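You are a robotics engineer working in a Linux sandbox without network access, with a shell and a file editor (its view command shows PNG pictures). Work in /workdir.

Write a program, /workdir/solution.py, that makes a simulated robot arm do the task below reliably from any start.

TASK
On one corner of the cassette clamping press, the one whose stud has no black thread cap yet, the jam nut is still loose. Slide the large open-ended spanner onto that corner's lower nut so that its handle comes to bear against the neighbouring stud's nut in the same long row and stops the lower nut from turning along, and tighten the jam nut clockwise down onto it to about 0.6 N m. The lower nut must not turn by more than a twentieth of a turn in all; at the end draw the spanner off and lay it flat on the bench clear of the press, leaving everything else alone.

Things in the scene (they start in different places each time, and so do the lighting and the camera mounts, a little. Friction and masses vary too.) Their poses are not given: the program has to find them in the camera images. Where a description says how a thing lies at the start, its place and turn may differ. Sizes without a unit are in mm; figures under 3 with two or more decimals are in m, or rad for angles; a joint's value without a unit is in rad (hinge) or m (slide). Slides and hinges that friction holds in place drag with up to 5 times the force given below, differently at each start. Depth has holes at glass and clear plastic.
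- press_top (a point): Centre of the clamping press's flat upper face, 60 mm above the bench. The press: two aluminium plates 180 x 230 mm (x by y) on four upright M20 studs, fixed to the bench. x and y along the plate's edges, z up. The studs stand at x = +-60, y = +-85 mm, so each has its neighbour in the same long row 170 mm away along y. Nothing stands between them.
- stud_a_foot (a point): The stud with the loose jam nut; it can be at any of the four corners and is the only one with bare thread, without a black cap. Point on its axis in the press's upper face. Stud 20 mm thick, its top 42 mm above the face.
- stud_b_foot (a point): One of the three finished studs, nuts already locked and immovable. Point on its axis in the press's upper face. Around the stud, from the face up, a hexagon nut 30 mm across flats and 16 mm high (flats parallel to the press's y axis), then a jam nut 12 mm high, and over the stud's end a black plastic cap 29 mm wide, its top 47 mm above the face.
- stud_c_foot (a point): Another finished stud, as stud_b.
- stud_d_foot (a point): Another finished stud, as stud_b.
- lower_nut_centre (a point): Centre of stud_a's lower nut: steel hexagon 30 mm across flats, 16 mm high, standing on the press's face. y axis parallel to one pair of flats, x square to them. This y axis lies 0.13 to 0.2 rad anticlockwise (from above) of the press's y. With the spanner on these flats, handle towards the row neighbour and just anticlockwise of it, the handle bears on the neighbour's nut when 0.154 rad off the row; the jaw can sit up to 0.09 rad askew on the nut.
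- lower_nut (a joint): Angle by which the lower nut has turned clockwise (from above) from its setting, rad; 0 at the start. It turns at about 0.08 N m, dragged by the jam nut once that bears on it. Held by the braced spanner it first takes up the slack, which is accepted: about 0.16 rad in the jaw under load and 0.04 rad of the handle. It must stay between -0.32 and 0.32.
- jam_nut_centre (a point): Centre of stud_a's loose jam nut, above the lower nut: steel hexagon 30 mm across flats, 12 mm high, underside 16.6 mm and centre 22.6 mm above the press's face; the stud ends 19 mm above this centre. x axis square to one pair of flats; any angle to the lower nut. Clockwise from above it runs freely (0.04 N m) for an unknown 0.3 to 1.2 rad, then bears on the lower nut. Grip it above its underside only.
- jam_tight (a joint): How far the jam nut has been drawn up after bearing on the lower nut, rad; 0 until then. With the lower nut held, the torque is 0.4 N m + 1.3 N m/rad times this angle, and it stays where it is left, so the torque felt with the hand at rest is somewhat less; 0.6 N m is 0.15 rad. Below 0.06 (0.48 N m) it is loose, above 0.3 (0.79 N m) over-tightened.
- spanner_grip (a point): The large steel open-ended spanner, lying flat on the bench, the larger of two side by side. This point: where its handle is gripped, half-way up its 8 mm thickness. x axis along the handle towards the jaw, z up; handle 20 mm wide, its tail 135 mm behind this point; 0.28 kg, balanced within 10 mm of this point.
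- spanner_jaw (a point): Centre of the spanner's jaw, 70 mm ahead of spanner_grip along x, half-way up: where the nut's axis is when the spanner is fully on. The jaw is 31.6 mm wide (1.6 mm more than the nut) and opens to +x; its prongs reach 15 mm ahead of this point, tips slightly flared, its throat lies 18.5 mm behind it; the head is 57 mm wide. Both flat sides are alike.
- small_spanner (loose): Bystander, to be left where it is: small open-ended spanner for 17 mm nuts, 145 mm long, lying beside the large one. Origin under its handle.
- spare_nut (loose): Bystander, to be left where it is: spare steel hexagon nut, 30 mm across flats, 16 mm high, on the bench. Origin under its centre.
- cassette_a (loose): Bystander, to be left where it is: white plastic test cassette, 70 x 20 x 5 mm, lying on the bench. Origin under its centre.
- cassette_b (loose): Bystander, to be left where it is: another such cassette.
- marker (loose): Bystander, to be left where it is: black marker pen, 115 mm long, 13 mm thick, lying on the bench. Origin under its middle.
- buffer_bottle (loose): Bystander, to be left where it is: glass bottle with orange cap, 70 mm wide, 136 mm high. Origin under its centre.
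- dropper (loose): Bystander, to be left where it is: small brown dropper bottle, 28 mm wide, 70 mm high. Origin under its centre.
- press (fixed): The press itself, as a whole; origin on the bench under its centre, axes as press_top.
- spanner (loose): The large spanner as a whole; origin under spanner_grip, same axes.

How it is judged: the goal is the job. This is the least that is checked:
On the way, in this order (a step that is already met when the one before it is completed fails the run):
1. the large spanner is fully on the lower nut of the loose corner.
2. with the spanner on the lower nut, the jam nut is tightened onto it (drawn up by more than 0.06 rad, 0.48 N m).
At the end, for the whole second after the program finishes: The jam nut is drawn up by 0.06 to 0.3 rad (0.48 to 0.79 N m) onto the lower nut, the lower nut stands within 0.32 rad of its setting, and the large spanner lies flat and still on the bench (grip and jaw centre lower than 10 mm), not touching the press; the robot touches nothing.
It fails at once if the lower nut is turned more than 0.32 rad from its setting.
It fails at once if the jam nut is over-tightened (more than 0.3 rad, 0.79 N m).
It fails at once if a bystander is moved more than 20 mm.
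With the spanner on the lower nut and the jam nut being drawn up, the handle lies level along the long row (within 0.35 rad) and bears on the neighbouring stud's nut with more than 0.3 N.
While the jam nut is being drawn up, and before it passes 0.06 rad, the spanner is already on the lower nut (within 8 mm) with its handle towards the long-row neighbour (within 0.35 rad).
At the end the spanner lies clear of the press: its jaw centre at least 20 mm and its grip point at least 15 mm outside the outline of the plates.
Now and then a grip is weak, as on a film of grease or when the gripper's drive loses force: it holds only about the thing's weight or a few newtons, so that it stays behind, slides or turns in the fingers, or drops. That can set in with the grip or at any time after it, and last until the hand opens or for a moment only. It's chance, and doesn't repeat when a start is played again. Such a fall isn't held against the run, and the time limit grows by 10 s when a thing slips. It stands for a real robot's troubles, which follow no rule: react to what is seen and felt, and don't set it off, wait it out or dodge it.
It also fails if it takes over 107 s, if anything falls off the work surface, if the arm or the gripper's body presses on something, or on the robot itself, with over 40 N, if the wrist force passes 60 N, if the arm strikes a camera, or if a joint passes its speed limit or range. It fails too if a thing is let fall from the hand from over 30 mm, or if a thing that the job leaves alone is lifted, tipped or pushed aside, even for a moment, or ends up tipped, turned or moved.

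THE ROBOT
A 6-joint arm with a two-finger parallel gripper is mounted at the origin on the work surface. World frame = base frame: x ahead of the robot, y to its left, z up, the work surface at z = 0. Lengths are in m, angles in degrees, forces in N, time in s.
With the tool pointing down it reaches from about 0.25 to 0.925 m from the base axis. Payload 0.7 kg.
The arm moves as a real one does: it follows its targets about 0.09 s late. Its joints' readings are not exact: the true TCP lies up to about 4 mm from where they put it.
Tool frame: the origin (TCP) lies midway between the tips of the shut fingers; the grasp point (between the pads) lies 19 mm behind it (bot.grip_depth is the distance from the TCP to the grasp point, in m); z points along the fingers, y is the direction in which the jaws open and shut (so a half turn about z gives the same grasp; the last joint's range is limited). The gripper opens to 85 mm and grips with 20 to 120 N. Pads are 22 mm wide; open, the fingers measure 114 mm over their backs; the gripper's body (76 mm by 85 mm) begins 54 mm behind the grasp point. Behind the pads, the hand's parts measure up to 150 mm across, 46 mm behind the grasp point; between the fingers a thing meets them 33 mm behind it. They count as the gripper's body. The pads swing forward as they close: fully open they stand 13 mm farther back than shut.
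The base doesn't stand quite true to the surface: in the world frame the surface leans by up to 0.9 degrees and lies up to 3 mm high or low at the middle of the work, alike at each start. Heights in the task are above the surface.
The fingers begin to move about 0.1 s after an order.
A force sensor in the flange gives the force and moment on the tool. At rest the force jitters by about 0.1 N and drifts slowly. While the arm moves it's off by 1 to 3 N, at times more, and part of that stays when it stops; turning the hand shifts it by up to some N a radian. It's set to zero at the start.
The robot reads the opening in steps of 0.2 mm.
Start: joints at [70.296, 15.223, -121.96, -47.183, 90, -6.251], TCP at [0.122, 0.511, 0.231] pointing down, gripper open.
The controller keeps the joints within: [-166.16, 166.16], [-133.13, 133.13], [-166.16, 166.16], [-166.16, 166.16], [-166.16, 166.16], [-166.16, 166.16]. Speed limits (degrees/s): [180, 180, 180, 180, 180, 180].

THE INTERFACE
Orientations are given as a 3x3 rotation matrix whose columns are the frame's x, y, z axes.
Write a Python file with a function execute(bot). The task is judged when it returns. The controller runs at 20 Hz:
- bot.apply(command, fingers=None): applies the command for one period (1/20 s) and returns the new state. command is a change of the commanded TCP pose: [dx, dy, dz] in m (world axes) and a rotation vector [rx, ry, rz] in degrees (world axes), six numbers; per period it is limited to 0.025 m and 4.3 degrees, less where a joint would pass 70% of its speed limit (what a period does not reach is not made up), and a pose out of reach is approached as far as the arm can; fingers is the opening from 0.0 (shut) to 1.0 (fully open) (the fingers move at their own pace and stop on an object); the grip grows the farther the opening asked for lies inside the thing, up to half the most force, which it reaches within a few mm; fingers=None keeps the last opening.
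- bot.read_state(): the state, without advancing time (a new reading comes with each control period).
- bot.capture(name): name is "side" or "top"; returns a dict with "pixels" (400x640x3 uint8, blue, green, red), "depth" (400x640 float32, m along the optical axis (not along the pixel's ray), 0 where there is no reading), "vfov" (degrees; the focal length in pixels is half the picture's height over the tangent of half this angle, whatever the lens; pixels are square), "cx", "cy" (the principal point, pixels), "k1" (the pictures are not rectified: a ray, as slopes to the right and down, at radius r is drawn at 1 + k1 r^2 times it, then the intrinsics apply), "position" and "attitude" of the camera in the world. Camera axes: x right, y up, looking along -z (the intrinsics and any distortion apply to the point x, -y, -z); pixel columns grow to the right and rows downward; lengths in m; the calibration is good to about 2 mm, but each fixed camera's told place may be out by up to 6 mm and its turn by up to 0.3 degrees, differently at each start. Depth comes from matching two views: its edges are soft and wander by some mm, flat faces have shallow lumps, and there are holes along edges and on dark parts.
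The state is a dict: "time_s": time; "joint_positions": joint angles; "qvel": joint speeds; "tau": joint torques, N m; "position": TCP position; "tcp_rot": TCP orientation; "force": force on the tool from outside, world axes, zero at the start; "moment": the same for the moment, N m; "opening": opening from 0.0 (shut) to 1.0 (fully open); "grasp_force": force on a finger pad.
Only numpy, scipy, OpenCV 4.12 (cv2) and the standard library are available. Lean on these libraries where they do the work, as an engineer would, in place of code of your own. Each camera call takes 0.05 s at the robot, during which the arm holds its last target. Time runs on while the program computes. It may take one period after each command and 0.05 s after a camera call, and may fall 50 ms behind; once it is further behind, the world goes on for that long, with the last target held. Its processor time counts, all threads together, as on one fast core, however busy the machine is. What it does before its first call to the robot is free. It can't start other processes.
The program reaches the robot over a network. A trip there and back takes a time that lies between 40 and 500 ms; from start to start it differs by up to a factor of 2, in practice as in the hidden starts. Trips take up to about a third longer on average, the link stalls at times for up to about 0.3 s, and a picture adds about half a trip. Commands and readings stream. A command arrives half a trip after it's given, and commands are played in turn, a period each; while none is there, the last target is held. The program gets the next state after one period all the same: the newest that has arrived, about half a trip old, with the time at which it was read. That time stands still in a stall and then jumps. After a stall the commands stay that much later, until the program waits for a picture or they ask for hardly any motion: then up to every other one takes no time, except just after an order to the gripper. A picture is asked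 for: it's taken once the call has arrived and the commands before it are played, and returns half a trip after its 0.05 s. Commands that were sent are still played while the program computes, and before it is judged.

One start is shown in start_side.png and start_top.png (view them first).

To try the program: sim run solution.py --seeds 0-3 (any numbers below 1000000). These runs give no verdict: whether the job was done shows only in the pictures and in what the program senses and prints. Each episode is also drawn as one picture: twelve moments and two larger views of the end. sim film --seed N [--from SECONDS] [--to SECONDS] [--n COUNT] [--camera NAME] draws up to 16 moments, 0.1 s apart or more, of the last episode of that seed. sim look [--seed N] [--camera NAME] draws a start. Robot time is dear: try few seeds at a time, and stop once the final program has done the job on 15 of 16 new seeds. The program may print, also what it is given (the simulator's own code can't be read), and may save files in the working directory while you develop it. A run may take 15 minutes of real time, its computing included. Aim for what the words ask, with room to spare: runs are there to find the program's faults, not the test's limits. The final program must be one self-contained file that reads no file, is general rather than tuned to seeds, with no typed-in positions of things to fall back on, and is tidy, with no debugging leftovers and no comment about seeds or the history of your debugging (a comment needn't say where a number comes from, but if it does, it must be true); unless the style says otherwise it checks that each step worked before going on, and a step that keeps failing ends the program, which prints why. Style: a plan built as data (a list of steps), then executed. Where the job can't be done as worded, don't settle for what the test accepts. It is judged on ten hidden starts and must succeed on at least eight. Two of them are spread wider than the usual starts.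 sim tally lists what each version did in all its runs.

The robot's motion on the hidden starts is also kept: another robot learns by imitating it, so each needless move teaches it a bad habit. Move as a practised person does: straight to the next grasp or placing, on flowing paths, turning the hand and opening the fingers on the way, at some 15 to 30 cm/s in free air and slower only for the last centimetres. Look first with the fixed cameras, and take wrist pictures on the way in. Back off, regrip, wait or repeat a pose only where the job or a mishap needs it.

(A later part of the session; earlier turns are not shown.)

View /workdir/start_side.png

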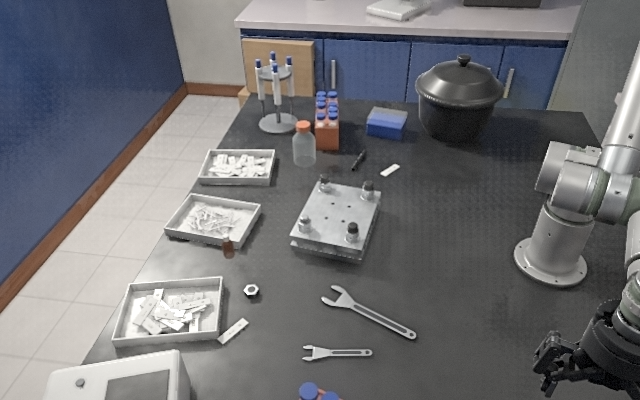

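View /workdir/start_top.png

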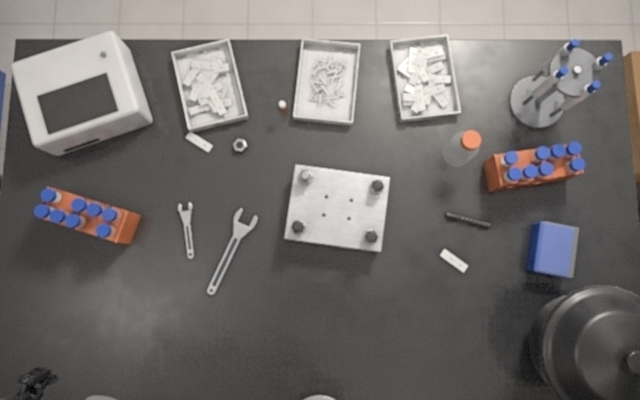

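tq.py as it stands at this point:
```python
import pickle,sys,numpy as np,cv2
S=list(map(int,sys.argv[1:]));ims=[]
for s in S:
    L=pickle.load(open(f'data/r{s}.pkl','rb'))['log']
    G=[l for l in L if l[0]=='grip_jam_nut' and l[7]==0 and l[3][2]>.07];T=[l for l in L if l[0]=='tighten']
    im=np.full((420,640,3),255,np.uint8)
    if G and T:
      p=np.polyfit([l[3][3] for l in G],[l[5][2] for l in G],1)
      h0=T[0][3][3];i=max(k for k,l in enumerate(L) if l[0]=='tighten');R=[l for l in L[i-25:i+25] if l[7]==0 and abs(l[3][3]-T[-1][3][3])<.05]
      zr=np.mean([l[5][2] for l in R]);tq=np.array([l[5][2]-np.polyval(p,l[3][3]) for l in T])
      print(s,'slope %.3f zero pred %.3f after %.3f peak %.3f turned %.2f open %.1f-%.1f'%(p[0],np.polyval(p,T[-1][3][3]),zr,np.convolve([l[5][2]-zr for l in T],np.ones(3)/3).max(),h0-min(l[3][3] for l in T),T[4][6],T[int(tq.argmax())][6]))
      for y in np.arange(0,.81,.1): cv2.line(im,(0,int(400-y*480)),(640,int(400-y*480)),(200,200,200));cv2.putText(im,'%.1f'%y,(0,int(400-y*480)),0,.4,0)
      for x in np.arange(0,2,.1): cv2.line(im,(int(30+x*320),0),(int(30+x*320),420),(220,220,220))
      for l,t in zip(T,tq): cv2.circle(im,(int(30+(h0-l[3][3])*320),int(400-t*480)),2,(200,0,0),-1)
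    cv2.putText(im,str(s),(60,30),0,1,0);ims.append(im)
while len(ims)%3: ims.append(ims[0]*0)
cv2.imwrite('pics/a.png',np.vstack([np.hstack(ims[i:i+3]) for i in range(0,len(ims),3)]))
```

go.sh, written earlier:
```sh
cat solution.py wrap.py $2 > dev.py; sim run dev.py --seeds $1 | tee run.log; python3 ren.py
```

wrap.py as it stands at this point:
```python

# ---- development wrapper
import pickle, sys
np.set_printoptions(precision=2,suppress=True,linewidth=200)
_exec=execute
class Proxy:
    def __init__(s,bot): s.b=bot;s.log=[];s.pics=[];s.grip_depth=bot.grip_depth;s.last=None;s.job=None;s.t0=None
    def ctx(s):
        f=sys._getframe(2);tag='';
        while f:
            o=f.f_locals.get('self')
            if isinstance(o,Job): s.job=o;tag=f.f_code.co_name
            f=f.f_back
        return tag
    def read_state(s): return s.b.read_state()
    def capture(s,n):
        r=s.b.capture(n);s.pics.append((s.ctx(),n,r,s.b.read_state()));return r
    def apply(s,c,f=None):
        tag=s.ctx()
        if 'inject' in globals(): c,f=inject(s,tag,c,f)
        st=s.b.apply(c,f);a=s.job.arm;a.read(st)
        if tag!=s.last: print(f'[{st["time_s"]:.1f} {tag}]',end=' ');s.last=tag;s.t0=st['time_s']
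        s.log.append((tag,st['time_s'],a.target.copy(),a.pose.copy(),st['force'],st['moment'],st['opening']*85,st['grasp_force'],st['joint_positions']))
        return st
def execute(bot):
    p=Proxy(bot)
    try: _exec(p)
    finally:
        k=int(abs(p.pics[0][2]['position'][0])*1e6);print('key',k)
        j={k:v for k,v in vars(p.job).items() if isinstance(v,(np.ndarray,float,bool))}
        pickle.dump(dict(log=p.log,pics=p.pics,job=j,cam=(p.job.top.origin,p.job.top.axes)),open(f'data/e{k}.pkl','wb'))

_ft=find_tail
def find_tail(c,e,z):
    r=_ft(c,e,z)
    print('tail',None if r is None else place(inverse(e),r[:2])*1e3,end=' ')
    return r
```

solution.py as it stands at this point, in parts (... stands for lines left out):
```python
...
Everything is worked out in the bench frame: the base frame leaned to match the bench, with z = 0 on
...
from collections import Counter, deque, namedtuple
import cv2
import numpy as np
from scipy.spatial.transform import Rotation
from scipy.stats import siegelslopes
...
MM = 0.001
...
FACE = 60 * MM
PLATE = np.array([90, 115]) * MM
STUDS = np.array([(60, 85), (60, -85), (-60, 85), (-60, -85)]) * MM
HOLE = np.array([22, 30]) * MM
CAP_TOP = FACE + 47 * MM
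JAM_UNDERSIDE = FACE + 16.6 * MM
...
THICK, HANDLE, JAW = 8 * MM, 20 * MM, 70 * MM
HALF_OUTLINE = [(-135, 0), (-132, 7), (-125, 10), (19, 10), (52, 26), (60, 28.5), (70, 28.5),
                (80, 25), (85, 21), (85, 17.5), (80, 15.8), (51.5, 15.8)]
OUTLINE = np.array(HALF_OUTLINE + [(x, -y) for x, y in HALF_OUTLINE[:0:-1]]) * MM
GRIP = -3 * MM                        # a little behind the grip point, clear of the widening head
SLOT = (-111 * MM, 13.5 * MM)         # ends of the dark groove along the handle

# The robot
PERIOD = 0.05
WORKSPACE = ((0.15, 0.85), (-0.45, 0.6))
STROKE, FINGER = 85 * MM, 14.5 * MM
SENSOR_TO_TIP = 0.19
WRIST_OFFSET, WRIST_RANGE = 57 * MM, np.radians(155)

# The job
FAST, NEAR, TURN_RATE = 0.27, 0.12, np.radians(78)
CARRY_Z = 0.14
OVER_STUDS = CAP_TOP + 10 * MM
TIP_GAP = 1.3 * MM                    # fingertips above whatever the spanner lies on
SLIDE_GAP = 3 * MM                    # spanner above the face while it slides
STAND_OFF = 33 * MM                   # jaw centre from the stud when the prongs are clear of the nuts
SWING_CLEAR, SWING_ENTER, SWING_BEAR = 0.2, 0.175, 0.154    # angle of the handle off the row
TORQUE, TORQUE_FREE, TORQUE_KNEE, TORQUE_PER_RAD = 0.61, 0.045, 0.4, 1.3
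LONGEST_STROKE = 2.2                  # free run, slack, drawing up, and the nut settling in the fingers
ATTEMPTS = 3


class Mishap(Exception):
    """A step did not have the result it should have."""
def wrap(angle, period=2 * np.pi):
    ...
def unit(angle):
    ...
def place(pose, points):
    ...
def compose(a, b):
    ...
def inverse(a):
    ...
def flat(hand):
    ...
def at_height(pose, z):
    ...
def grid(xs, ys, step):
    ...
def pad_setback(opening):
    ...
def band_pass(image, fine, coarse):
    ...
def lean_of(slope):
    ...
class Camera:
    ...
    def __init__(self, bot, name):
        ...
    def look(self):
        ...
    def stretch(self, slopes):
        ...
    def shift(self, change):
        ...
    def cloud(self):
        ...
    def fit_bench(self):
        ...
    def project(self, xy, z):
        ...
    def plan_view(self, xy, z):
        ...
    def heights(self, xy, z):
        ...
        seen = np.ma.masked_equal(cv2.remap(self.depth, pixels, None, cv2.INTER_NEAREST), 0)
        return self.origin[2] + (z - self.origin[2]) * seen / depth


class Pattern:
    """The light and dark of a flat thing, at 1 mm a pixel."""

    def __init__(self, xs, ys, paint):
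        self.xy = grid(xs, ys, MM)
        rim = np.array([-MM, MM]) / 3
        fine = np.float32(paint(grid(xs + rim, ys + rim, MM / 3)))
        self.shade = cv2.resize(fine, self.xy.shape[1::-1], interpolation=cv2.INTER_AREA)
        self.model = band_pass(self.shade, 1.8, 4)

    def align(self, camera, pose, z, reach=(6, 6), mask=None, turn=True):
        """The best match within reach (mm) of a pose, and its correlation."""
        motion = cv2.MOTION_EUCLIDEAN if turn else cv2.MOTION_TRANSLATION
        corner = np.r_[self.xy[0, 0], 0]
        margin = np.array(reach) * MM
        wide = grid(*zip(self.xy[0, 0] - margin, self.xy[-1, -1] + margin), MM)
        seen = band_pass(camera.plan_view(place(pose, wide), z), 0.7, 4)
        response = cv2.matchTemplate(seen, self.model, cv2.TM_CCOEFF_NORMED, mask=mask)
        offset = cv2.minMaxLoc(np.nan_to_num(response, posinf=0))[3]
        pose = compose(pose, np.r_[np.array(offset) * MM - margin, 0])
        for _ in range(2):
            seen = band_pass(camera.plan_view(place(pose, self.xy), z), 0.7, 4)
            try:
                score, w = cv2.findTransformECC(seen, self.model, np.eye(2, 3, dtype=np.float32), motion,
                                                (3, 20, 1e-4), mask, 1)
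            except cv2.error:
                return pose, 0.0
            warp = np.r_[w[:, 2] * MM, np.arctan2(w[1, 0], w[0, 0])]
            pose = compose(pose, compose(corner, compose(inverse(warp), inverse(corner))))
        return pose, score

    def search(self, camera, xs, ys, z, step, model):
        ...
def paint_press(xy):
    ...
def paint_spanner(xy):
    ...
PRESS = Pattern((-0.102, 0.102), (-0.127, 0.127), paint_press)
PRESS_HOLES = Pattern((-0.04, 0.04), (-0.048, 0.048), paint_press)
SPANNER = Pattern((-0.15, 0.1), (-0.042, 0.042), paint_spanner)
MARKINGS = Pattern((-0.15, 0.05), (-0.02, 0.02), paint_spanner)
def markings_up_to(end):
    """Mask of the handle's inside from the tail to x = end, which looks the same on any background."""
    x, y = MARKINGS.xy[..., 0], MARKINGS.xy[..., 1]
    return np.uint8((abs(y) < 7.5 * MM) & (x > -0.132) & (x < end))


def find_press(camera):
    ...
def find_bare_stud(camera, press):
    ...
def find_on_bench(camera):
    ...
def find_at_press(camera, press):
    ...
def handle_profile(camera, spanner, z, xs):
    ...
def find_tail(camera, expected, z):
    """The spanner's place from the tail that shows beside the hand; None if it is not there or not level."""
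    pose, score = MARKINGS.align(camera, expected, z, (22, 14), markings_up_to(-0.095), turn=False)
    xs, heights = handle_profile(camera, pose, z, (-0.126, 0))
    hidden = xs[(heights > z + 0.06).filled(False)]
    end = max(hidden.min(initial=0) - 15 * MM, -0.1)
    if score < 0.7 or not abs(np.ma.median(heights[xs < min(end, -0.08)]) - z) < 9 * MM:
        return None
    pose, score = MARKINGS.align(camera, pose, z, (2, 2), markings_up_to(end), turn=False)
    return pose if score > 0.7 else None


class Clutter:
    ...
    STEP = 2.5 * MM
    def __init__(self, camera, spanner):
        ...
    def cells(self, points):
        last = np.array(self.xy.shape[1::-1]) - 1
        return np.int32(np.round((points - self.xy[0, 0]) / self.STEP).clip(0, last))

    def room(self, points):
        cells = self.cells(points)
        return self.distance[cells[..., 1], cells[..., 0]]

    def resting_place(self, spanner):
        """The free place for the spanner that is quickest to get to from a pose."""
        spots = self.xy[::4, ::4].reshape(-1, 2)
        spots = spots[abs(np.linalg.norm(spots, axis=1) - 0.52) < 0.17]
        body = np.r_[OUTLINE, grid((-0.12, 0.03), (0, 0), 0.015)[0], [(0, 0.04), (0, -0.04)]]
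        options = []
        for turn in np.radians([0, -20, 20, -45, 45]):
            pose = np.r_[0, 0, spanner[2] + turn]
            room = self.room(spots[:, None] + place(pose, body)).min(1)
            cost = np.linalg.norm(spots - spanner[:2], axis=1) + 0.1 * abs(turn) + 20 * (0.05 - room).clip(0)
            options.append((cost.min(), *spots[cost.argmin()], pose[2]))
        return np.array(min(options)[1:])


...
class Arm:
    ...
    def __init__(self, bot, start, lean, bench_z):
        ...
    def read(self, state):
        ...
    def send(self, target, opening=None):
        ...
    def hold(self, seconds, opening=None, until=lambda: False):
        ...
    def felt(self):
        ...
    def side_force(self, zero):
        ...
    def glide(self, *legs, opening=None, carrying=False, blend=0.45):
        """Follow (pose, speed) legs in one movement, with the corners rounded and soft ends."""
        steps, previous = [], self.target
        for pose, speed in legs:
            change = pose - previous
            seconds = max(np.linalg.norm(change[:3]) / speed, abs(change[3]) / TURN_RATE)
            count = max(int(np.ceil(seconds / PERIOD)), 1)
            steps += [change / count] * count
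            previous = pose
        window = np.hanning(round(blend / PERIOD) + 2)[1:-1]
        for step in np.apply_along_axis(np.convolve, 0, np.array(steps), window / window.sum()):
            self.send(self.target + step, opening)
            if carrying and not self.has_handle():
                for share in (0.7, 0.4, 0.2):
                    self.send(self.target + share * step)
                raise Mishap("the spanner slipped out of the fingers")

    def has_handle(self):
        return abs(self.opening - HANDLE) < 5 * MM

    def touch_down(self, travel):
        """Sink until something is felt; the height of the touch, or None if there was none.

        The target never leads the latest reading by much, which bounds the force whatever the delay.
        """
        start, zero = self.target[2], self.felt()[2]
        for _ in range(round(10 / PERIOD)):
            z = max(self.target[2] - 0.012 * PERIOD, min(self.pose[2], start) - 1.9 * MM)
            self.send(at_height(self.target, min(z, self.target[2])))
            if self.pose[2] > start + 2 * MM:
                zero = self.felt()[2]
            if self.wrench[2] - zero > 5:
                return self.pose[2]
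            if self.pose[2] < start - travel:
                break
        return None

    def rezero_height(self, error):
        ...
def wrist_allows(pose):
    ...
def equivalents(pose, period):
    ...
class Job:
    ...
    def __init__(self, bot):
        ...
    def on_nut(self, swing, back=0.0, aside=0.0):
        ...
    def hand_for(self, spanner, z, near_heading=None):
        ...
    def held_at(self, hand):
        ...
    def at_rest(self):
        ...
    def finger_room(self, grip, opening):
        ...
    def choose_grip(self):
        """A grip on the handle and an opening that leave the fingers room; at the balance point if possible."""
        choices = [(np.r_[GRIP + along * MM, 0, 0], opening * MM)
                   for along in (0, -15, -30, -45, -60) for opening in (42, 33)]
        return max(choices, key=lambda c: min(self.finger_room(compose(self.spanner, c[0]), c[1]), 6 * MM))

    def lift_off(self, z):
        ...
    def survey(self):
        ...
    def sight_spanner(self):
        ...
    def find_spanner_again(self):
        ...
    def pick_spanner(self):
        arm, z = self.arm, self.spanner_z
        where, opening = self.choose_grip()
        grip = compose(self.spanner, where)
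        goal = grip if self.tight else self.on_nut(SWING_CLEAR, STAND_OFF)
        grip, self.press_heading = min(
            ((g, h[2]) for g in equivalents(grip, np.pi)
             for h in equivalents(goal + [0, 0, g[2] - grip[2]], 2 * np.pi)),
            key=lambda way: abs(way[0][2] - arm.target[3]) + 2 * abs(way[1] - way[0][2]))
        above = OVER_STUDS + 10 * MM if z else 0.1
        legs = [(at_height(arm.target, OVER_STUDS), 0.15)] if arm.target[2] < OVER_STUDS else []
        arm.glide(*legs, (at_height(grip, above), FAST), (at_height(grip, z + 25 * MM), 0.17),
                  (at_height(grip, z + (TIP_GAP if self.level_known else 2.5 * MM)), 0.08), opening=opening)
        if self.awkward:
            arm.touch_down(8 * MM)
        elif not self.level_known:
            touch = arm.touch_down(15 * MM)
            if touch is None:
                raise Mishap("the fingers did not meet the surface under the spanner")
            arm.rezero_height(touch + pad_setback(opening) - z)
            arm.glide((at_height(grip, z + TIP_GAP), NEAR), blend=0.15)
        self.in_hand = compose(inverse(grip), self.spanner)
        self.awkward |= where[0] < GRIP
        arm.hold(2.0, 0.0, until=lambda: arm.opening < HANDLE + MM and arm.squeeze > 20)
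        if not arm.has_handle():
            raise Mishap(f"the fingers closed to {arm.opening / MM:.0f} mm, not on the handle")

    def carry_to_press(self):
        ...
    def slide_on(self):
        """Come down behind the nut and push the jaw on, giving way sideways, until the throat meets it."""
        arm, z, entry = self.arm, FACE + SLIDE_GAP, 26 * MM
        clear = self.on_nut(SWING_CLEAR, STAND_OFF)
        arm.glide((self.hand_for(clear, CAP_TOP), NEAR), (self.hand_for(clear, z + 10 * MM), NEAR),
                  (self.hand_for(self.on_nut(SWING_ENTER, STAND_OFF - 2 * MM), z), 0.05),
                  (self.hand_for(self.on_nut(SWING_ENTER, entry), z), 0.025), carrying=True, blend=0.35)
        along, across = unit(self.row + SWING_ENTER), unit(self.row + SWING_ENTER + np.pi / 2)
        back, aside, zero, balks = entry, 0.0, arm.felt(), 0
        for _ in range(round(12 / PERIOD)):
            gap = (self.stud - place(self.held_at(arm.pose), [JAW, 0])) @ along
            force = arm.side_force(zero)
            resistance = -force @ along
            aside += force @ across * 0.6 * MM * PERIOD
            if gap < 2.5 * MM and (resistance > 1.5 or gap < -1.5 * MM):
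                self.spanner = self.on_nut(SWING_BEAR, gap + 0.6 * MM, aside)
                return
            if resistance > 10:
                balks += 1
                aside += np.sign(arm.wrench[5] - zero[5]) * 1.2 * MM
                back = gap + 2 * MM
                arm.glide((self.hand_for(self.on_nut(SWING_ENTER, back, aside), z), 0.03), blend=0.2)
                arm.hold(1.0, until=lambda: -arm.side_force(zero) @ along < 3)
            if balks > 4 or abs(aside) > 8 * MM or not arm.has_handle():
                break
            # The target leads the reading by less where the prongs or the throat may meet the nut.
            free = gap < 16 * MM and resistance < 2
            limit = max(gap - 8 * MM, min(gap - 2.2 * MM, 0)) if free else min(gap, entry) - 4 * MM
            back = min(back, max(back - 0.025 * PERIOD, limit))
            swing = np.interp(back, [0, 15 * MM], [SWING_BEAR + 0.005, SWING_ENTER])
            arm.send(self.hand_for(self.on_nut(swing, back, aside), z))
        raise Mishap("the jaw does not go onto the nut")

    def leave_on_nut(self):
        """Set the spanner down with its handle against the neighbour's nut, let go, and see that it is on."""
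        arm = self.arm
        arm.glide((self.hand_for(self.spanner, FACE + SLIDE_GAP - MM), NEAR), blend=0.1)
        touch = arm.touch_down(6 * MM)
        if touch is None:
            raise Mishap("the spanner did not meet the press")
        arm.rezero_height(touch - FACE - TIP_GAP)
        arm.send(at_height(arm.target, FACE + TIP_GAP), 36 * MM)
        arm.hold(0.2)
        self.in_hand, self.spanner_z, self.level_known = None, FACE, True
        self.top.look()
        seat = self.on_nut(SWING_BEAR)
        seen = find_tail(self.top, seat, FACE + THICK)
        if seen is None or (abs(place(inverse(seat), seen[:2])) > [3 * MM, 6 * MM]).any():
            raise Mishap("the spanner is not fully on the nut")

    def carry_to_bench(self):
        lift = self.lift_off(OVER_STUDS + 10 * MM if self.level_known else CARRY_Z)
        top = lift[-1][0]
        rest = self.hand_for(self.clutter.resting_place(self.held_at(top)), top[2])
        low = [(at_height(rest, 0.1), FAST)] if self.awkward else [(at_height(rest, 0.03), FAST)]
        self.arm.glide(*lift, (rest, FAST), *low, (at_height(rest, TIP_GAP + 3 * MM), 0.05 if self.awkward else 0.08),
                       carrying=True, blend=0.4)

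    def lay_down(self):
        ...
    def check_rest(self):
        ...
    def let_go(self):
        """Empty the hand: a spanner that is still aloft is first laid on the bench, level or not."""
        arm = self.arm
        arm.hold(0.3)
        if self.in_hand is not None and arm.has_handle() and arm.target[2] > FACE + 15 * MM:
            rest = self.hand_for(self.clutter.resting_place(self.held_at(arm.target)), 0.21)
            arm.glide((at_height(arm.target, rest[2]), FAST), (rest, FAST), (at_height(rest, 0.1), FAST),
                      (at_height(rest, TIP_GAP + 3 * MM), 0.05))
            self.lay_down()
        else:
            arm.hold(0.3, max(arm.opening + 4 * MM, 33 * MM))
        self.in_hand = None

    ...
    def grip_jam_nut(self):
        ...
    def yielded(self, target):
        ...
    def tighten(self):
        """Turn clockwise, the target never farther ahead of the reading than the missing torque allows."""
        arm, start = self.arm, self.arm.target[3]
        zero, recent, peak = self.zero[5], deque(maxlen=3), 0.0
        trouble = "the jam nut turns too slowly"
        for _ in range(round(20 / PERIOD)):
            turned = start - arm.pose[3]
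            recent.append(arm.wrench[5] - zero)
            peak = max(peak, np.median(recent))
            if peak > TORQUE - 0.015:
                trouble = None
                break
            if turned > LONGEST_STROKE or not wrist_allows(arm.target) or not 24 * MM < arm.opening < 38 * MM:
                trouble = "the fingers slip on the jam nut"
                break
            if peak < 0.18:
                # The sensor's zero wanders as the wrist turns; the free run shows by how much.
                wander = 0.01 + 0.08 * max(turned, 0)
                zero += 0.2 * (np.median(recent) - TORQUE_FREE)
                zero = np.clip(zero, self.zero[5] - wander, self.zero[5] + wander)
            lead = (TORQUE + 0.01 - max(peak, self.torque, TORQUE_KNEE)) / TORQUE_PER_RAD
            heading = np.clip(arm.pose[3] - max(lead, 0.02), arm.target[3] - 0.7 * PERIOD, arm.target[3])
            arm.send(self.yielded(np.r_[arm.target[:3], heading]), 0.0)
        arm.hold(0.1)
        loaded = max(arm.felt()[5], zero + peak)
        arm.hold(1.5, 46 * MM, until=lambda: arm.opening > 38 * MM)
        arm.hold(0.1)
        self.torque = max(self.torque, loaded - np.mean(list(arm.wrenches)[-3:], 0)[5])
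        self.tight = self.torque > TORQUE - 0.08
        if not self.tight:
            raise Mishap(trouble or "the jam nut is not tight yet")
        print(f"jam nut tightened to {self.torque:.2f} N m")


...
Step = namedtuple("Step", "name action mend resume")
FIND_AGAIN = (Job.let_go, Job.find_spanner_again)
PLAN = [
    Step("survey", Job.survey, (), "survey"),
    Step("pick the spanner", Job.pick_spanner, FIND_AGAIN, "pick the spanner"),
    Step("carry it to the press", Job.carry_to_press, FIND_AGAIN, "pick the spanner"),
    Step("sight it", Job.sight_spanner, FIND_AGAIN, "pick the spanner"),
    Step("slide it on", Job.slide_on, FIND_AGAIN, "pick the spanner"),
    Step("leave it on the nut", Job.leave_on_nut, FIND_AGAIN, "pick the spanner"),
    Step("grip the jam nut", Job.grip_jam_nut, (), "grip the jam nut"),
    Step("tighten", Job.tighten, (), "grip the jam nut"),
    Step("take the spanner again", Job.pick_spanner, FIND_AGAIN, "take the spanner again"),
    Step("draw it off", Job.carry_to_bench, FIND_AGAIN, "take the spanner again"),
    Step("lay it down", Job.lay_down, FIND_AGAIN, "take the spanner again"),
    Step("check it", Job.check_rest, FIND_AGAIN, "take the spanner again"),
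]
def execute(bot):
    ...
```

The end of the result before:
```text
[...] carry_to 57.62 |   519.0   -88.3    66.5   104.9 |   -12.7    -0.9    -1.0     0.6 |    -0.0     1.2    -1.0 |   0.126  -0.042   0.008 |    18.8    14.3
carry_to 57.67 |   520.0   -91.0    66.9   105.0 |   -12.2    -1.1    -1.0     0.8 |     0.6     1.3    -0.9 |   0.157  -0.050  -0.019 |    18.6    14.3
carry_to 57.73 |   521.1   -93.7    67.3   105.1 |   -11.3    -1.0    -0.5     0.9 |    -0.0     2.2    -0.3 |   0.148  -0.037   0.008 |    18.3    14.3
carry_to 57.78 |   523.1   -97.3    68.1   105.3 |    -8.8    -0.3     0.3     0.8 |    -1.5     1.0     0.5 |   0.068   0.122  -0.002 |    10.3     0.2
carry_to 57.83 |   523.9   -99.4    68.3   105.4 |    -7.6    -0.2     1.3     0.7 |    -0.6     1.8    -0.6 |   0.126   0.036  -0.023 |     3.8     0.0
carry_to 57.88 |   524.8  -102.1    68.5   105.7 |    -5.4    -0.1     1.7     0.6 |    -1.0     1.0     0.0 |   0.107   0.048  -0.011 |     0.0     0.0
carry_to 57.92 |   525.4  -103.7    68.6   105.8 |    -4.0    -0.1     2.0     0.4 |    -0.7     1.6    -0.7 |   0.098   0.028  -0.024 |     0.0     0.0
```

```bash
cd /workdir; cat > an9.py <<'E'
from solution import *
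import pickle,sys
np.set_printoptions(precision=2,suppress=True,linewidth=200)
class B:
    def __init__(s,r):s.r=r
    def capture(s,n):return s.r
for s in map(int,sys.argv[1:]):
    d=pickle.load(open(f'data/r{s}.pkl','rb'));j=d['job'];b=B(d['pics'][0][2]);c=Camera(b,'top');c.origin,c.axes=d['cam'];L=d['log'];out=[]
    for tag,z,back,sw in(('sight_spanner',CAP_TOP+.018,.033,.2),('leave_on_nut',FACE+THICK,0,.16)):
        P=[p for p in d['pics'] if p[0]==tag]
        if not P: continue
        b.r=P[-1][2];st=P[-1][3];c.look();h=j['row']+sw;e=np.r_[j['stud']-(JAW+back)*unit(h),h]
        l=min(L,key=lambda l:abs(l[1]-st['time_s']+.05));hh=h+wrap(l[3][3]-h,np.pi);e[2]=hh
        p=find_tail(c,e,z)
        xs,hs=handle_profile(c,p,z,(-.126,0));end=xs[(hs>z+.06).filled(False)].min(initial=0)-.015
        q,sc=MARKINGS.align(c,p,z,(2,2),markings_up_to(end))
        t=place(p,[-.09,0]);v=j['stud']-t
        out.append(f'end {end*1e3:4.0f} slot-hand {np.degrees(q[2]-hh):5.2f}')
        if not back: out.append(f'stud-tail minus hand {np.degrees(wrap(np.arctan2(v[1],v[0])-hh)):5.2f} swing {wrap(np.arctan2(v[1],v[0])-j["row"]):.3f}')
    S=[l for l in L if l[0]=='slide_on'];i=max([0]+[k for k in range(1,len(S)) if S[k][1]-S[k-1][1]>2]);S=S[i:]
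    a=unit(j['row']+.175);n=np.array([-a[1],a[0]]);M=np.array([l[5] for l in S]);M=M-M[22];F=np.c_[-M[:,1],M[:,0]]/.19
    k=np.argmax(abs(F[24:-4]@n))+24
    print(s,' | '.join(out),'side F %.1f max back F %.1f'%(F[k]@n,(-F[24:-4]@a).max()),'row %.0f'%np.degrees(j['row']))
E
python3 an9.py 0 1 2 3 4 6 7 8 9 10 11
```

```text
0 end  -43 slot-hand -0.99 | end  -43 slot-hand -0.27 | stud-tail minus hand  0.39 swing 0.167 side F 5.0 max back F 7.0 row -93
1 end  -75 slot-hand -0.33 | end  -73 slot-hand -0.18 | stud-tail minus hand  0.34 swing 0.170 side F -0.1 max back F 0.2 row 95
2 end  -61 slot-hand -0.35 | end  -59 slot-hand  0.11 | stud-tail minus hand  0.55 swing 0.168 side F 2.3 max back F 5.9 row -102
3 end  -53 slot-hand -0.34 | end  -41 slot-hand  0.08 | stud-tail minus hand  0.14 swing 0.163 side F 0.8 max back F 0.4 row -82
4 end  -61 slot-hand -1.36 | end  -55 slot-hand -0.47 | stud-tail minus hand  0.24 swing 0.160 side F -0.1 max back F 0.2 row 84
6 end  -69 slot-hand  0.01 | end  -57 slot-hand -0.00 | stud-tail minus hand -0.24 swing 0.150 side F 0.6 max back F 0.4 row 104
7 end  -71 slot-hand  0.11 | end  -65 slot-hand  0.41 | stud-tail minus hand  0.28 swing 0.161 side F -0.2 max back F 0.2 row 93
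8 end  -59 slot-hand -1.40 | end  -55 slot-hand -0.20 | stud-tail minus hand -0.19 swing 0.152 side F 5.3 max back F 12.3 row 98
9 end  -59 slot-hand -0.95 | end  -47 slot-hand -0.52 | stud-tail minus hand  0.31 swing 0.157 side F 1.6 max back F 0.3 row -101
10 end  -45 slot-hand  0.08 | end  -39 slot-hand  0.23 | stud-tail minus hand  0.12 swing 0.154 side F 0.3 max back F 0.2 row -96
11 end  -57 slot-hand -0.33 | end  -51 slot-hand  1.24 | stud-tail minus hand  0.10 swing 0.153 side F 0.1 max back F 0.1 row -99
```

```bash
cd /workdir; cat > an10.py <<'E'
from solution import *
import solution,pickle,sys
np.set_printoptions(precision=2,suppress=True,linewidth=200)
class B:
    def __init__(s,r):s.r=r
    def capture(s,n):return s.r
bp=solution.band_pass
RAW=Pattern((-0.15, 0.05), (-0.02, 0.02), paint_spanner);RAW.model=cv2.GaussianBlur(RAW.shade,(0,0),1.8)
for s in map(int,sys.argv[1:]):
    d=pickle.load(open(f'data/r{s}.pkl','rb'));j=d['job'];b=B(d['pics'][0][2]);c=Camera(b,'top');c.origin,c.axes=d['cam'];L=d['log'];out=[]
    pe,_=PRESS.align(c,j['press'],FACE);ph,_=PRESS_HOLES.align(c,j['press'],FACE)
    for tag,z,back,sw in(('sight_spanner',CAP_TOP+.018,.033,.2),('leave_on_nut',FACE+THICK,0,.16)):
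        P=[p for p in d['pics'] if p[0]==tag]
        b.r=P[-1][2];st=P[-1][3];c.look();h=j['row']+sw;e=np.r_[j['stud']-(JAW+back)*unit(h),h]
        l=min(L,key=lambda l:abs(l[1]-st['time_s']+.05));hh=h+wrap(l[3][3]-h,np.pi);e[2]=hh
        p=find_tail(c,e,z)
        xs,hs=handle_profile(c,p,z,(-.126,0));end=xs[(hs>z+.06).filled(False)].min(initial=0)-.015
        solution.band_pass=lambda im,f,co:cv2.GaussianBlur(np.float32(im),(0,0),f)
        for w in(.0055,):
          m=np.uint8((abs(RAW.xy[...,1])<w)&(RAW.xy[...,0]>-.130)&(RAW.xy[...,0]<end))
          q,sc=RAW.align(c,p,z,(2,2),m);q2,_=RAW.align(c,p,z,(2,2),m,False)
          out.append(f'sc {sc:.2f} slot-hand {np.degrees(q[2]-hh):5.2f} shift {place(inverse(p),q2[:2])*1e3}')
        solution.band_pass=bp
    print(s,' | '.join(out),'holes-edge yaw %.2f'%np.degrees(ph[2]-pe[2]))
E
python3 an10.py 0 1 2 3 4 6 7 8 9 10 11
```

```text
0 sc 0.98 slot-hand -0.95 shift [0.36 0.49] | sc 0.97 slot-hand -0.77 shift [0.24 0.01] holes-edge yaw -0.04
1 sc 0.98 slot-hand  0.06 shift [-0.14 -0.01] | sc 0.97 slot-hand  0.39 shift [-0.17  0.65] holes-edge yaw -0.06
2 sc 0.97 slot-hand -0.00 shift [ 0.1  -0.01] | sc 0.95 slot-hand -0.01 shift [ 0.21 -0.15] holes-edge yaw 0.11
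3 sc 0.97 slot-hand -0.29 shift [-0.08 -0.18] | sc 0.89 slot-hand  0.05 shift [0.6  0.01] holes-edge yaw 0.07
4 sc 0.97 slot-hand -0.42 shift [-0.18  0.13] | sc 0.91 slot-hand -0.33 shift [-0.45 -0.02] holes-edge yaw -0.20
6 sc 0.98 slot-hand -0.04 shift [-0.19 -0.01] | sc 0.97 slot-hand -0.23 shift [-0.24  0.12] holes-edge yaw -0.10
7 sc 0.99 slot-hand  0.01 shift [-0.3   0.63] | sc 0.97 slot-hand  0.70 shift [-0.26  0.37] holes-edge yaw 0.31
8 sc 0.98 slot-hand -1.29 shift [-0.38 -0.04] | sc 0.87 slot-hand -0.18 shift [ 0.03 -0.  ] holes-edge yaw 0.25
9 sc 0.98 slot-hand -0.67 shift [0.15 0.43] | sc 0.92 slot-hand -0.86 shift [0.02 0.36] holes-edge yaw 0.07
10 sc 0.98 slot-hand -0.42 shift [0.11 0.61] | sc 0.98 slot-hand -0.33 shift [0.01 0.29] holes-edge yaw -0.22
11 sc 0.95 slot-hand  0.02 shift [0.57 0.04] | sc 0.88 slot-hand  0.20 shift [-0.49 -0.09] holes-edge yaw 0.19
```

```bash
cd /workdir; python3 - <<'E'
s=open('solution.py').read()
def rep(a,b,n=1):
    global s
    assert s.count(a)>=1,a
    s=s.replace(a,b)
rep('''    def __init__(self, xs, ys, paint):
        self.xy = grid(xs, ys, MM)''','''    def __init__(self, xs, ys, paint, edges_only=True):
        self.xy, self.edges_only = grid(xs, ys, MM), edges_only''')
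rep('''        self.model = band_pass(self.shade, 1.8, 4)
''','''        self.model = self.filtered(self.shade, 1.8)

    def filtered(self, image, blur):
        return band_pass(image, blur, 4) if self.edges_only else cv2.GaussianBlur(image, (0, 0), blur)
''')
rep("band_pass(camera.plan_view(place(pose, wide), z), 0.7, 4)","self.filtered(camera.plan_view(place(pose, wide), z), 0.7)")
rep("band_pass(camera.plan_view(place(pose, self.xy), z), 0.7, 4)","self.filtered(camera.plan_view(place(pose, self.xy), z), 0.7)")
rep('''paint_spanner)


def markings_up_to(end):''','''paint_spanner)
PLAIN_MARKINGS = Pattern((-0.15, 0.05), (-0.02, 0.02), paint_spanner, edges_only=False)


def markings_up_to(end, half_width=7.5 * MM):''')
rep("(abs(y) < 7.5 * MM) & (x > -0.132)","(abs(y) < half_width) & (x > -0.131)")
rep('''    pose, score = MARKINGS.align(camera, pose, z, (2, 2), markings_up_to(end), turn=False)
    return pose if score > 0.7 else None
''','''    pose, _ = MARKINGS.align(camera, pose, z, (2, 2), markings_up_to(end), turn=False)
    turned, _ = PLAIN_MARKINGS.align(camera, pose, z, (1, 1), markings_up_to(end, 5.5 * MM))
    # So short a piece tells the heading only about as well as the hand does: meet it part of the way.
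    turn = np.clip(turned[2] - pose[2], -0.03, 0.03) * np.interp(end, [-0.095, -0.06], [0, 0.55])
    middle = np.r_[(end - 0.13) / 2, 0, 0]
    return compose(compose(pose, middle + [0, 0, turn]), -middle)
''')
rep('''"""The spanner's place from the tail''','''"""The spanner's pose from the tail''')
rep("SLIDE_GAP = 3 * MM   ","SLIDE_GAP = 3.5 * MM ")
rep("= 0.61, 0.045","= 0.6, 0.045")
rep("np.radians(155)","np.radians(160)")
rep('''    def resting_place(self, spanner):
        """The free place for the spanner that is quickest to get to from a pose."""''','''    def resting_place(self, spanner, hand_heading):
        """The free place for the held spanner that is quickest to get to from a pose."""''')
rep('''.clip(0)
            options.append''','''.clip(0)
            cost += ~wrist_allows((*spots.T, hand_heading + turn))
            options.append''')
rep("self.clutter.resting_place(self.held_at(top))","self.clutter.resting_place(self.held_at(top), top[3])")
rep("self.clutter.resting_place(self.held_at(arm.target)), 0.21)","self.clutter.resting_place(self.held_at(arm.target), arm.target[3]), 0.21)")
rep('''    def has_handle(self):
        return abs(self.opening - HANDLE) < 5 * MM''','''    def holding(self):
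        return self.opening > HANDLE - 6 * MM and self.squeeze > 1''')
rep("if not arm.has_handle():\n            raise Mishap(f","if abs(arm.opening - HANDLE) > 5 * MM:\n            raise Mishap(f")
s=s.replace("has_handle()","holding()")
rep('''        The target never leads the latest reading by much, which bounds the force whatever the delay.''','''        The target slows down whenever it leads the latest reading, so a late reading means a soft touch.''')
rep('''        for _ in range(round(10 / PERIOD)):
            z = max(self.target[2] - 0.012 * PERIOD, min(self.pose[2], start) - 1.9 * MM)
            self.send(at_height(self.target, min(z, self.target[2])))
''','''        while self.target[2] > start - travel:
            allowed = self.target[2] - (min(self.pose[2], start) - 1.9 * MM)
            self.send(self.target - [0, 0, np.clip(allowed, 0.004 * PERIOD, 0.012 * PERIOD), 0])
''')
rep('''            if self.pose[2] < start - travel:
                break
''','')
rep("arm.touch_down(15 * MM)","arm.touch_down(18 * MM)")
rep("arm.touch_down(6 * MM)","arm.touch_down(9 * MM)")
rep("for opening in (42, 33)","for opening in (45, 33)")
a=s.index("        back, aside, zero, balks");b=s.index('        raise Mishap("the jaw does not go')
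s=s[:a]+'''        back, aside, zero = entry, 0.0, arm.felt()
        for _ in range(round(9 / PERIOD)):
            gap = (self.stud - place(self.held_at(arm.pose), [JAW, 0])) @ along
            force, twist = arm.side_force(zero), arm.wrench[5] - zero[5]
            resistance = -force @ along
            if gap < 2.5 * MM and (resistance > 1.5 or gap < -1.5 * MM):
                self.spanner = self.on_nut(SWING_BEAR, gap + MM, aside)
                return
            if abs(aside) > 7 * MM or resistance > 20 or not arm.holding():
                break
            if resistance > 4 and abs(twist) > 0.06:
                # A prong has caught on the nut, and the twist tells which: ease off and step aside.
                back = max(back, min(gap - 1.2 * MM, back + 0.02 * PERIOD))
                aside += np.sign(twist) * 0.003 * PERIOD
            else:
                # The target leads the reading by little where the prongs or the throat may meet the nut.
                free = gap < 16 * MM and resistance < 2
                limit = max(gap - 8 * MM, 0.0) if free else min(gap, entry) - 3.5 * MM
                back -= np.clip(back - limit, 0.004 * PERIOD, 0.025 * PERIOD)
                aside += force @ across * 0.5 * MM * PERIOD
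            swing = np.interp(back, [0, 15 * MM], [SWING_BEAR + 0.005, SWING_ENTER])
            arm.send(self.hand_for(self.on_nut(swing, back, aside), z))
'''+s[b:]
a=s.index("            if turned > LONGEST");b=s.index("            lead = (TORQUE")
s=s[:a]+'''            if turned > LONGEST_STROKE or not wrist_allows(arm.target) or arm.squeeze < 30:
                trouble = "the fingers slip on the jam nut"
                break
            if peak < 0.18:
                # The sensor's zero wanders slowly as the wrist turns; the free run shows which way.
                zero += np.clip(np.median(recent) - TORQUE_FREE, -1, 1) * 0 if False else np.clip(0.3 * (np.median(recent) - TORQUE_FREE), -wander, wander)
'''.replace("np.clip(np.median(recent) - TORQUE_FREE, -1, 1) * 0 if False else ","")+s[b:]
rep('''            turned = start - arm.pose[3]
''','''            wander = 0.09 * abs(start - arm.pose[3] - turned)
            turned = start - arm.pose[3]
''')
rep("zero, recent, peak = self.zero[5], deque(maxlen=3), 0.0","zero, recent, peak, turned = self.zero[5], deque(maxlen=3), 0.0, 0.0")
open('solution.py','w').write(s)
w=open('wrap.py').read()
w=w.replace("place(inverse(e),r[:2])*1e3,","compose(inverse(e),r)*[1e3,1e3,57.3],")
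w+='''
_rz=Arm.rezero_height
def rz(s,e): print('dz %.1f'%(e*1e3),end=' ');_rz(s,e)
Arm.rezero_height=rz
'''
open('wrap.py','w').write(w)
E
sed -i 's/| tee run.log/> run.log; grep -v "drawn\\|printed:" run.log | sed "s\/peaks.*limit):\/\/"/' go.sh; bash go.sh 0,4,8,12-16;  python3 tq.py 0 4 8 12 13 14 15 16; python3 an9.py 0 4 8 12 13 14 15 16
```

```text
seed 0: ran (29.51 s, 0.29 s of it while the program computed)
   {'wrist_N': 35.67, 'joint_speed': 0.45}
    [0.9 pick_spanner] dz -0.3 [5.8 carry_to_press] tail [-0.58  3.5  -0.55] [8.9 slide_on] [12.4 leave_on_nut] dz 0.4 tail [-0.07 -0.47 -0.27] [13.7 grip_jam_nut] [17.4 tighten] jam nut tightened to 0.63 N m
    [20.8 pick_spanner] [22.8 carry_to_bench] [25.9 lay_down] done
    key 359794
seed 4: ran (27.28 s, 0.31 s of it while the program computed)
   {'wrist_N': 24.13, 'joint_speed': 0.45}
    [0.8 pick_spanner] dz 0.4 [6.3 carry_to_press] tail [-0.59  0.1  -0.22] [8.8 slide_on] [11.6 leave_on_nut] dz 2.1 tail [ 0.48 -1.41 -0.22] [12.7 grip_jam_nut] [16.3 tighten] jam nut tightened to 0.61 N m
    [19.5 pick_spanner] [21.4 carry_to_bench] [24.3 lay_down] done
    key 343027
seed 8: ran (31.79 s, 0.32 s of it while the program computed)
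   {'wrist_N': 42.32, 'joint_speed': 0.55}
    [1.0 pick_spanner] dz -2.0 [6.6 carry_to_press] tail [-11.96   2.08  -0.38] [10.0 slide_on] [13.3 leave_on_nut] dz -1.4 tail [ 0.49 -1.23  0.08] [15.4 grip_jam_nut] [19.2 tighten] jam nut tightened to 0.56 N m
    [22.9 pick_spanner] [25.0 carry_to_bench] [28.3 lay_down] done
    key 374019
seed 12: ran (72.44 s, 1.86 s of it while the program computed)
   {'wrist_N': 30.51, 'joint_speed': 0.54}
    [0.9 pick_spanner] dz -0.5 [5.9 carry_to_press] tail [ 2.13 -2.32 -0.02] [8.9 slide_on] [12.3 leave_on_nut] leave it on the nut: the spanner did not meet the press
    [14.4 let_go] [15.0 find_spanner_again] [19.4 pick_spanner] dz -0.1 [25.3 carry_to_press] tail [-1.45 -1.24  0.15] [27.6 slide_on] [30.7 leave_on_nut] dz -1.0 tail [ 0.98 -1.02  0.07] [32.6 grip_jam_nut] [36.3 tighten] jam nut tightened to 0.60 N m
    [38.7 pick_spanner] [41.1 carry_to_bench] draw it off: the spanner slipped out of the fingers
    [42.6 let_go] [43.2 find_spanner_again] [47.5 pick_spanner] dz 1.0 [53.1 carry_to_bench] draw it off: the spanner slipped out of the fingers
    [54.6 let_go] [55.2 find_spanner_again] [59.6 pick_spanner] dz 0.0 [65.4 carry_to_bench] [68.8 lay_down] done
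    key 361690
seed 13: ran (32.67 s, 0.28 s of it while the program computed)
   {'wrist_N': 27.59, 'joint_speed': 0.56}
    [0.9 pick_spanner] dz -5.9 [7.1 carry_to_press] tail [-2.   -1.98 -0.02] [10.6 slide_on] [14.1 leave_on_nut] dz -0.7 tail [ 0.93 -1.53  0.46] [16.0 grip_jam_nut] [19.8 tighten] jam nut tightened to 0.67 N m
    [24.4 pick_spanner] [26.4 carry_to_bench] [29.4 lay_down] done
    key 376213
seed 14: ran (27.89 s, 0.28 s of it while the program computed)
   {'wrist_N': 19.46, 'joint_speed': 0.4}
    [0.8 pick_spanner] dz 0.1 [5.6 carry_to_press] tail [ 0.76 -1.77  0.21] [8.6 slide_on] [11.5 leave_on_nut] dz -1.3 tail [ 0.36 -0.82 -0.02] [13.2 grip_jam_nut] [16.7 tighten] jam nut tightened to 0.60 N m
    [19.5 pick_spanner] [21.5 carry_to_bench] [24.9 lay_down] done
    key 373200
seed 15: ran (27.47 s, 0.31 s of it while the program computed)
   {'wrist_N': 22.42, 'joint_speed': 0.53}
    [0.8 pick_spanner] dz 0.0 [5.7 carry_to_press] tail [-0.75  0.64  0.02] [8.9 slide_on] [12.1 leave_on_nut] dz -0.4 tail [ 0.05 -0.02 -0.  ] [13.4 grip_jam_nut] [16.8 tighten] jam nut tightened to 0.65 N m
    [19.1 pick_spanner] [21.2 carry_to_bench] [24.4 lay_down] done
    key 349364
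seed 16: ran (30.98 s, 0.31 s of it while the program computed)
   {'wrist_N': 28.66, 'joint_speed': 0.51}
    [1.0 pick_spanner] dz -2.6 [6.4 carry_to_press] tail [11.12  1.2  -0.31] [9.6 slide_on] [13.2 leave_on_nut] dz -1.9 tail [ 0.65 -0.55 -0.32] [15.1 grip_jam_nut] [18.9 tighten] jam nut tightened to 0.59 N m
    [22.6 pick_spanner] [24.6 carry_to_bench] [27.8 lay_down] done
    key 352896
8 run
0 slope 0.050 zero pred -0.127 after -0.134 peak 0.622 turned 1.17 open 30.5-30.3
4 slope 0.027 zero pred -0.071 after -0.090 peak 0.626 turned 1.54 open 28.2-28.2
8 slope 0.081 zero pred -0.179 after -0.033 peak 0.574 turned 1.22 open 29.6-29.4
12 slope -0.003 zero pred 0.025 after 0.044 peak 0.631 turned 0.75 open 31.0-31.0
13 slope 0.047 zero pred -0.108 after -0.181 peak 0.680 turned 1.40 open 28.7-28.4
14 slope -0.008 zero pred 0.009 after 0.011 peak 0.613 turned 1.11 open 30.8-30.8
15 slope 0.038 zero pred -0.097 after -0.116 peak 0.666 turned 0.97 open 31.5-31.5
16 slope 0.088 zero pred -0.234 after -0.137 peak 0.614 turned 1.29 open 29.6-29.4
0 end  -47 slot-hand -1.11 | end  -43 slot-hand -0.54 | stud-tail minus hand -0.36 swing 0.155 side F 0.2 max back F 0.2 row -93
4 end  -63 slot-hand -1.46 | end  -53 slot-hand -0.63 | stud-tail minus hand  0.04 swing 0.161 side F -0.3 max back F 0.7 row 84
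8 end  -59 slot-hand -0.67 | end  -55 slot-hand -0.30 | stud-tail minus hand  0.01 swing 0.163 side F 2.3 max back F 0.6 row 98
12 end  -69 slot-hand  0.26 | end  -63 slot-hand  0.46 | stud-tail minus hand  0.50 swing 0.161 side F 1.2 max back F 0.5 row 86
13 end  -67 slot-hand -0.28 | end  -55 slot-hand  0.71 | stud-tail minus hand  0.67 swing 0.168 side F 0.9 max back F 0.5 row 98
14 end  -71 slot-hand  0.13 | end  -71 slot-hand  0.31 | stud-tail minus hand  0.44 swing 0.159 side F 1.6 max back F 0.3 row 101
15 end  -49 slot-hand  0.20 | end  -41 slot-hand  0.43 | stud-tail minus hand  0.15 swing 0.154 side F 0.7 max back F 0.8 row -87
16 end  -59 slot-hand -0.55 | end  -51 slot-hand -0.13 | stud-tail minus hand -0.13 swing 0.155 side F -0.3 max back F 0.4 row -94
```

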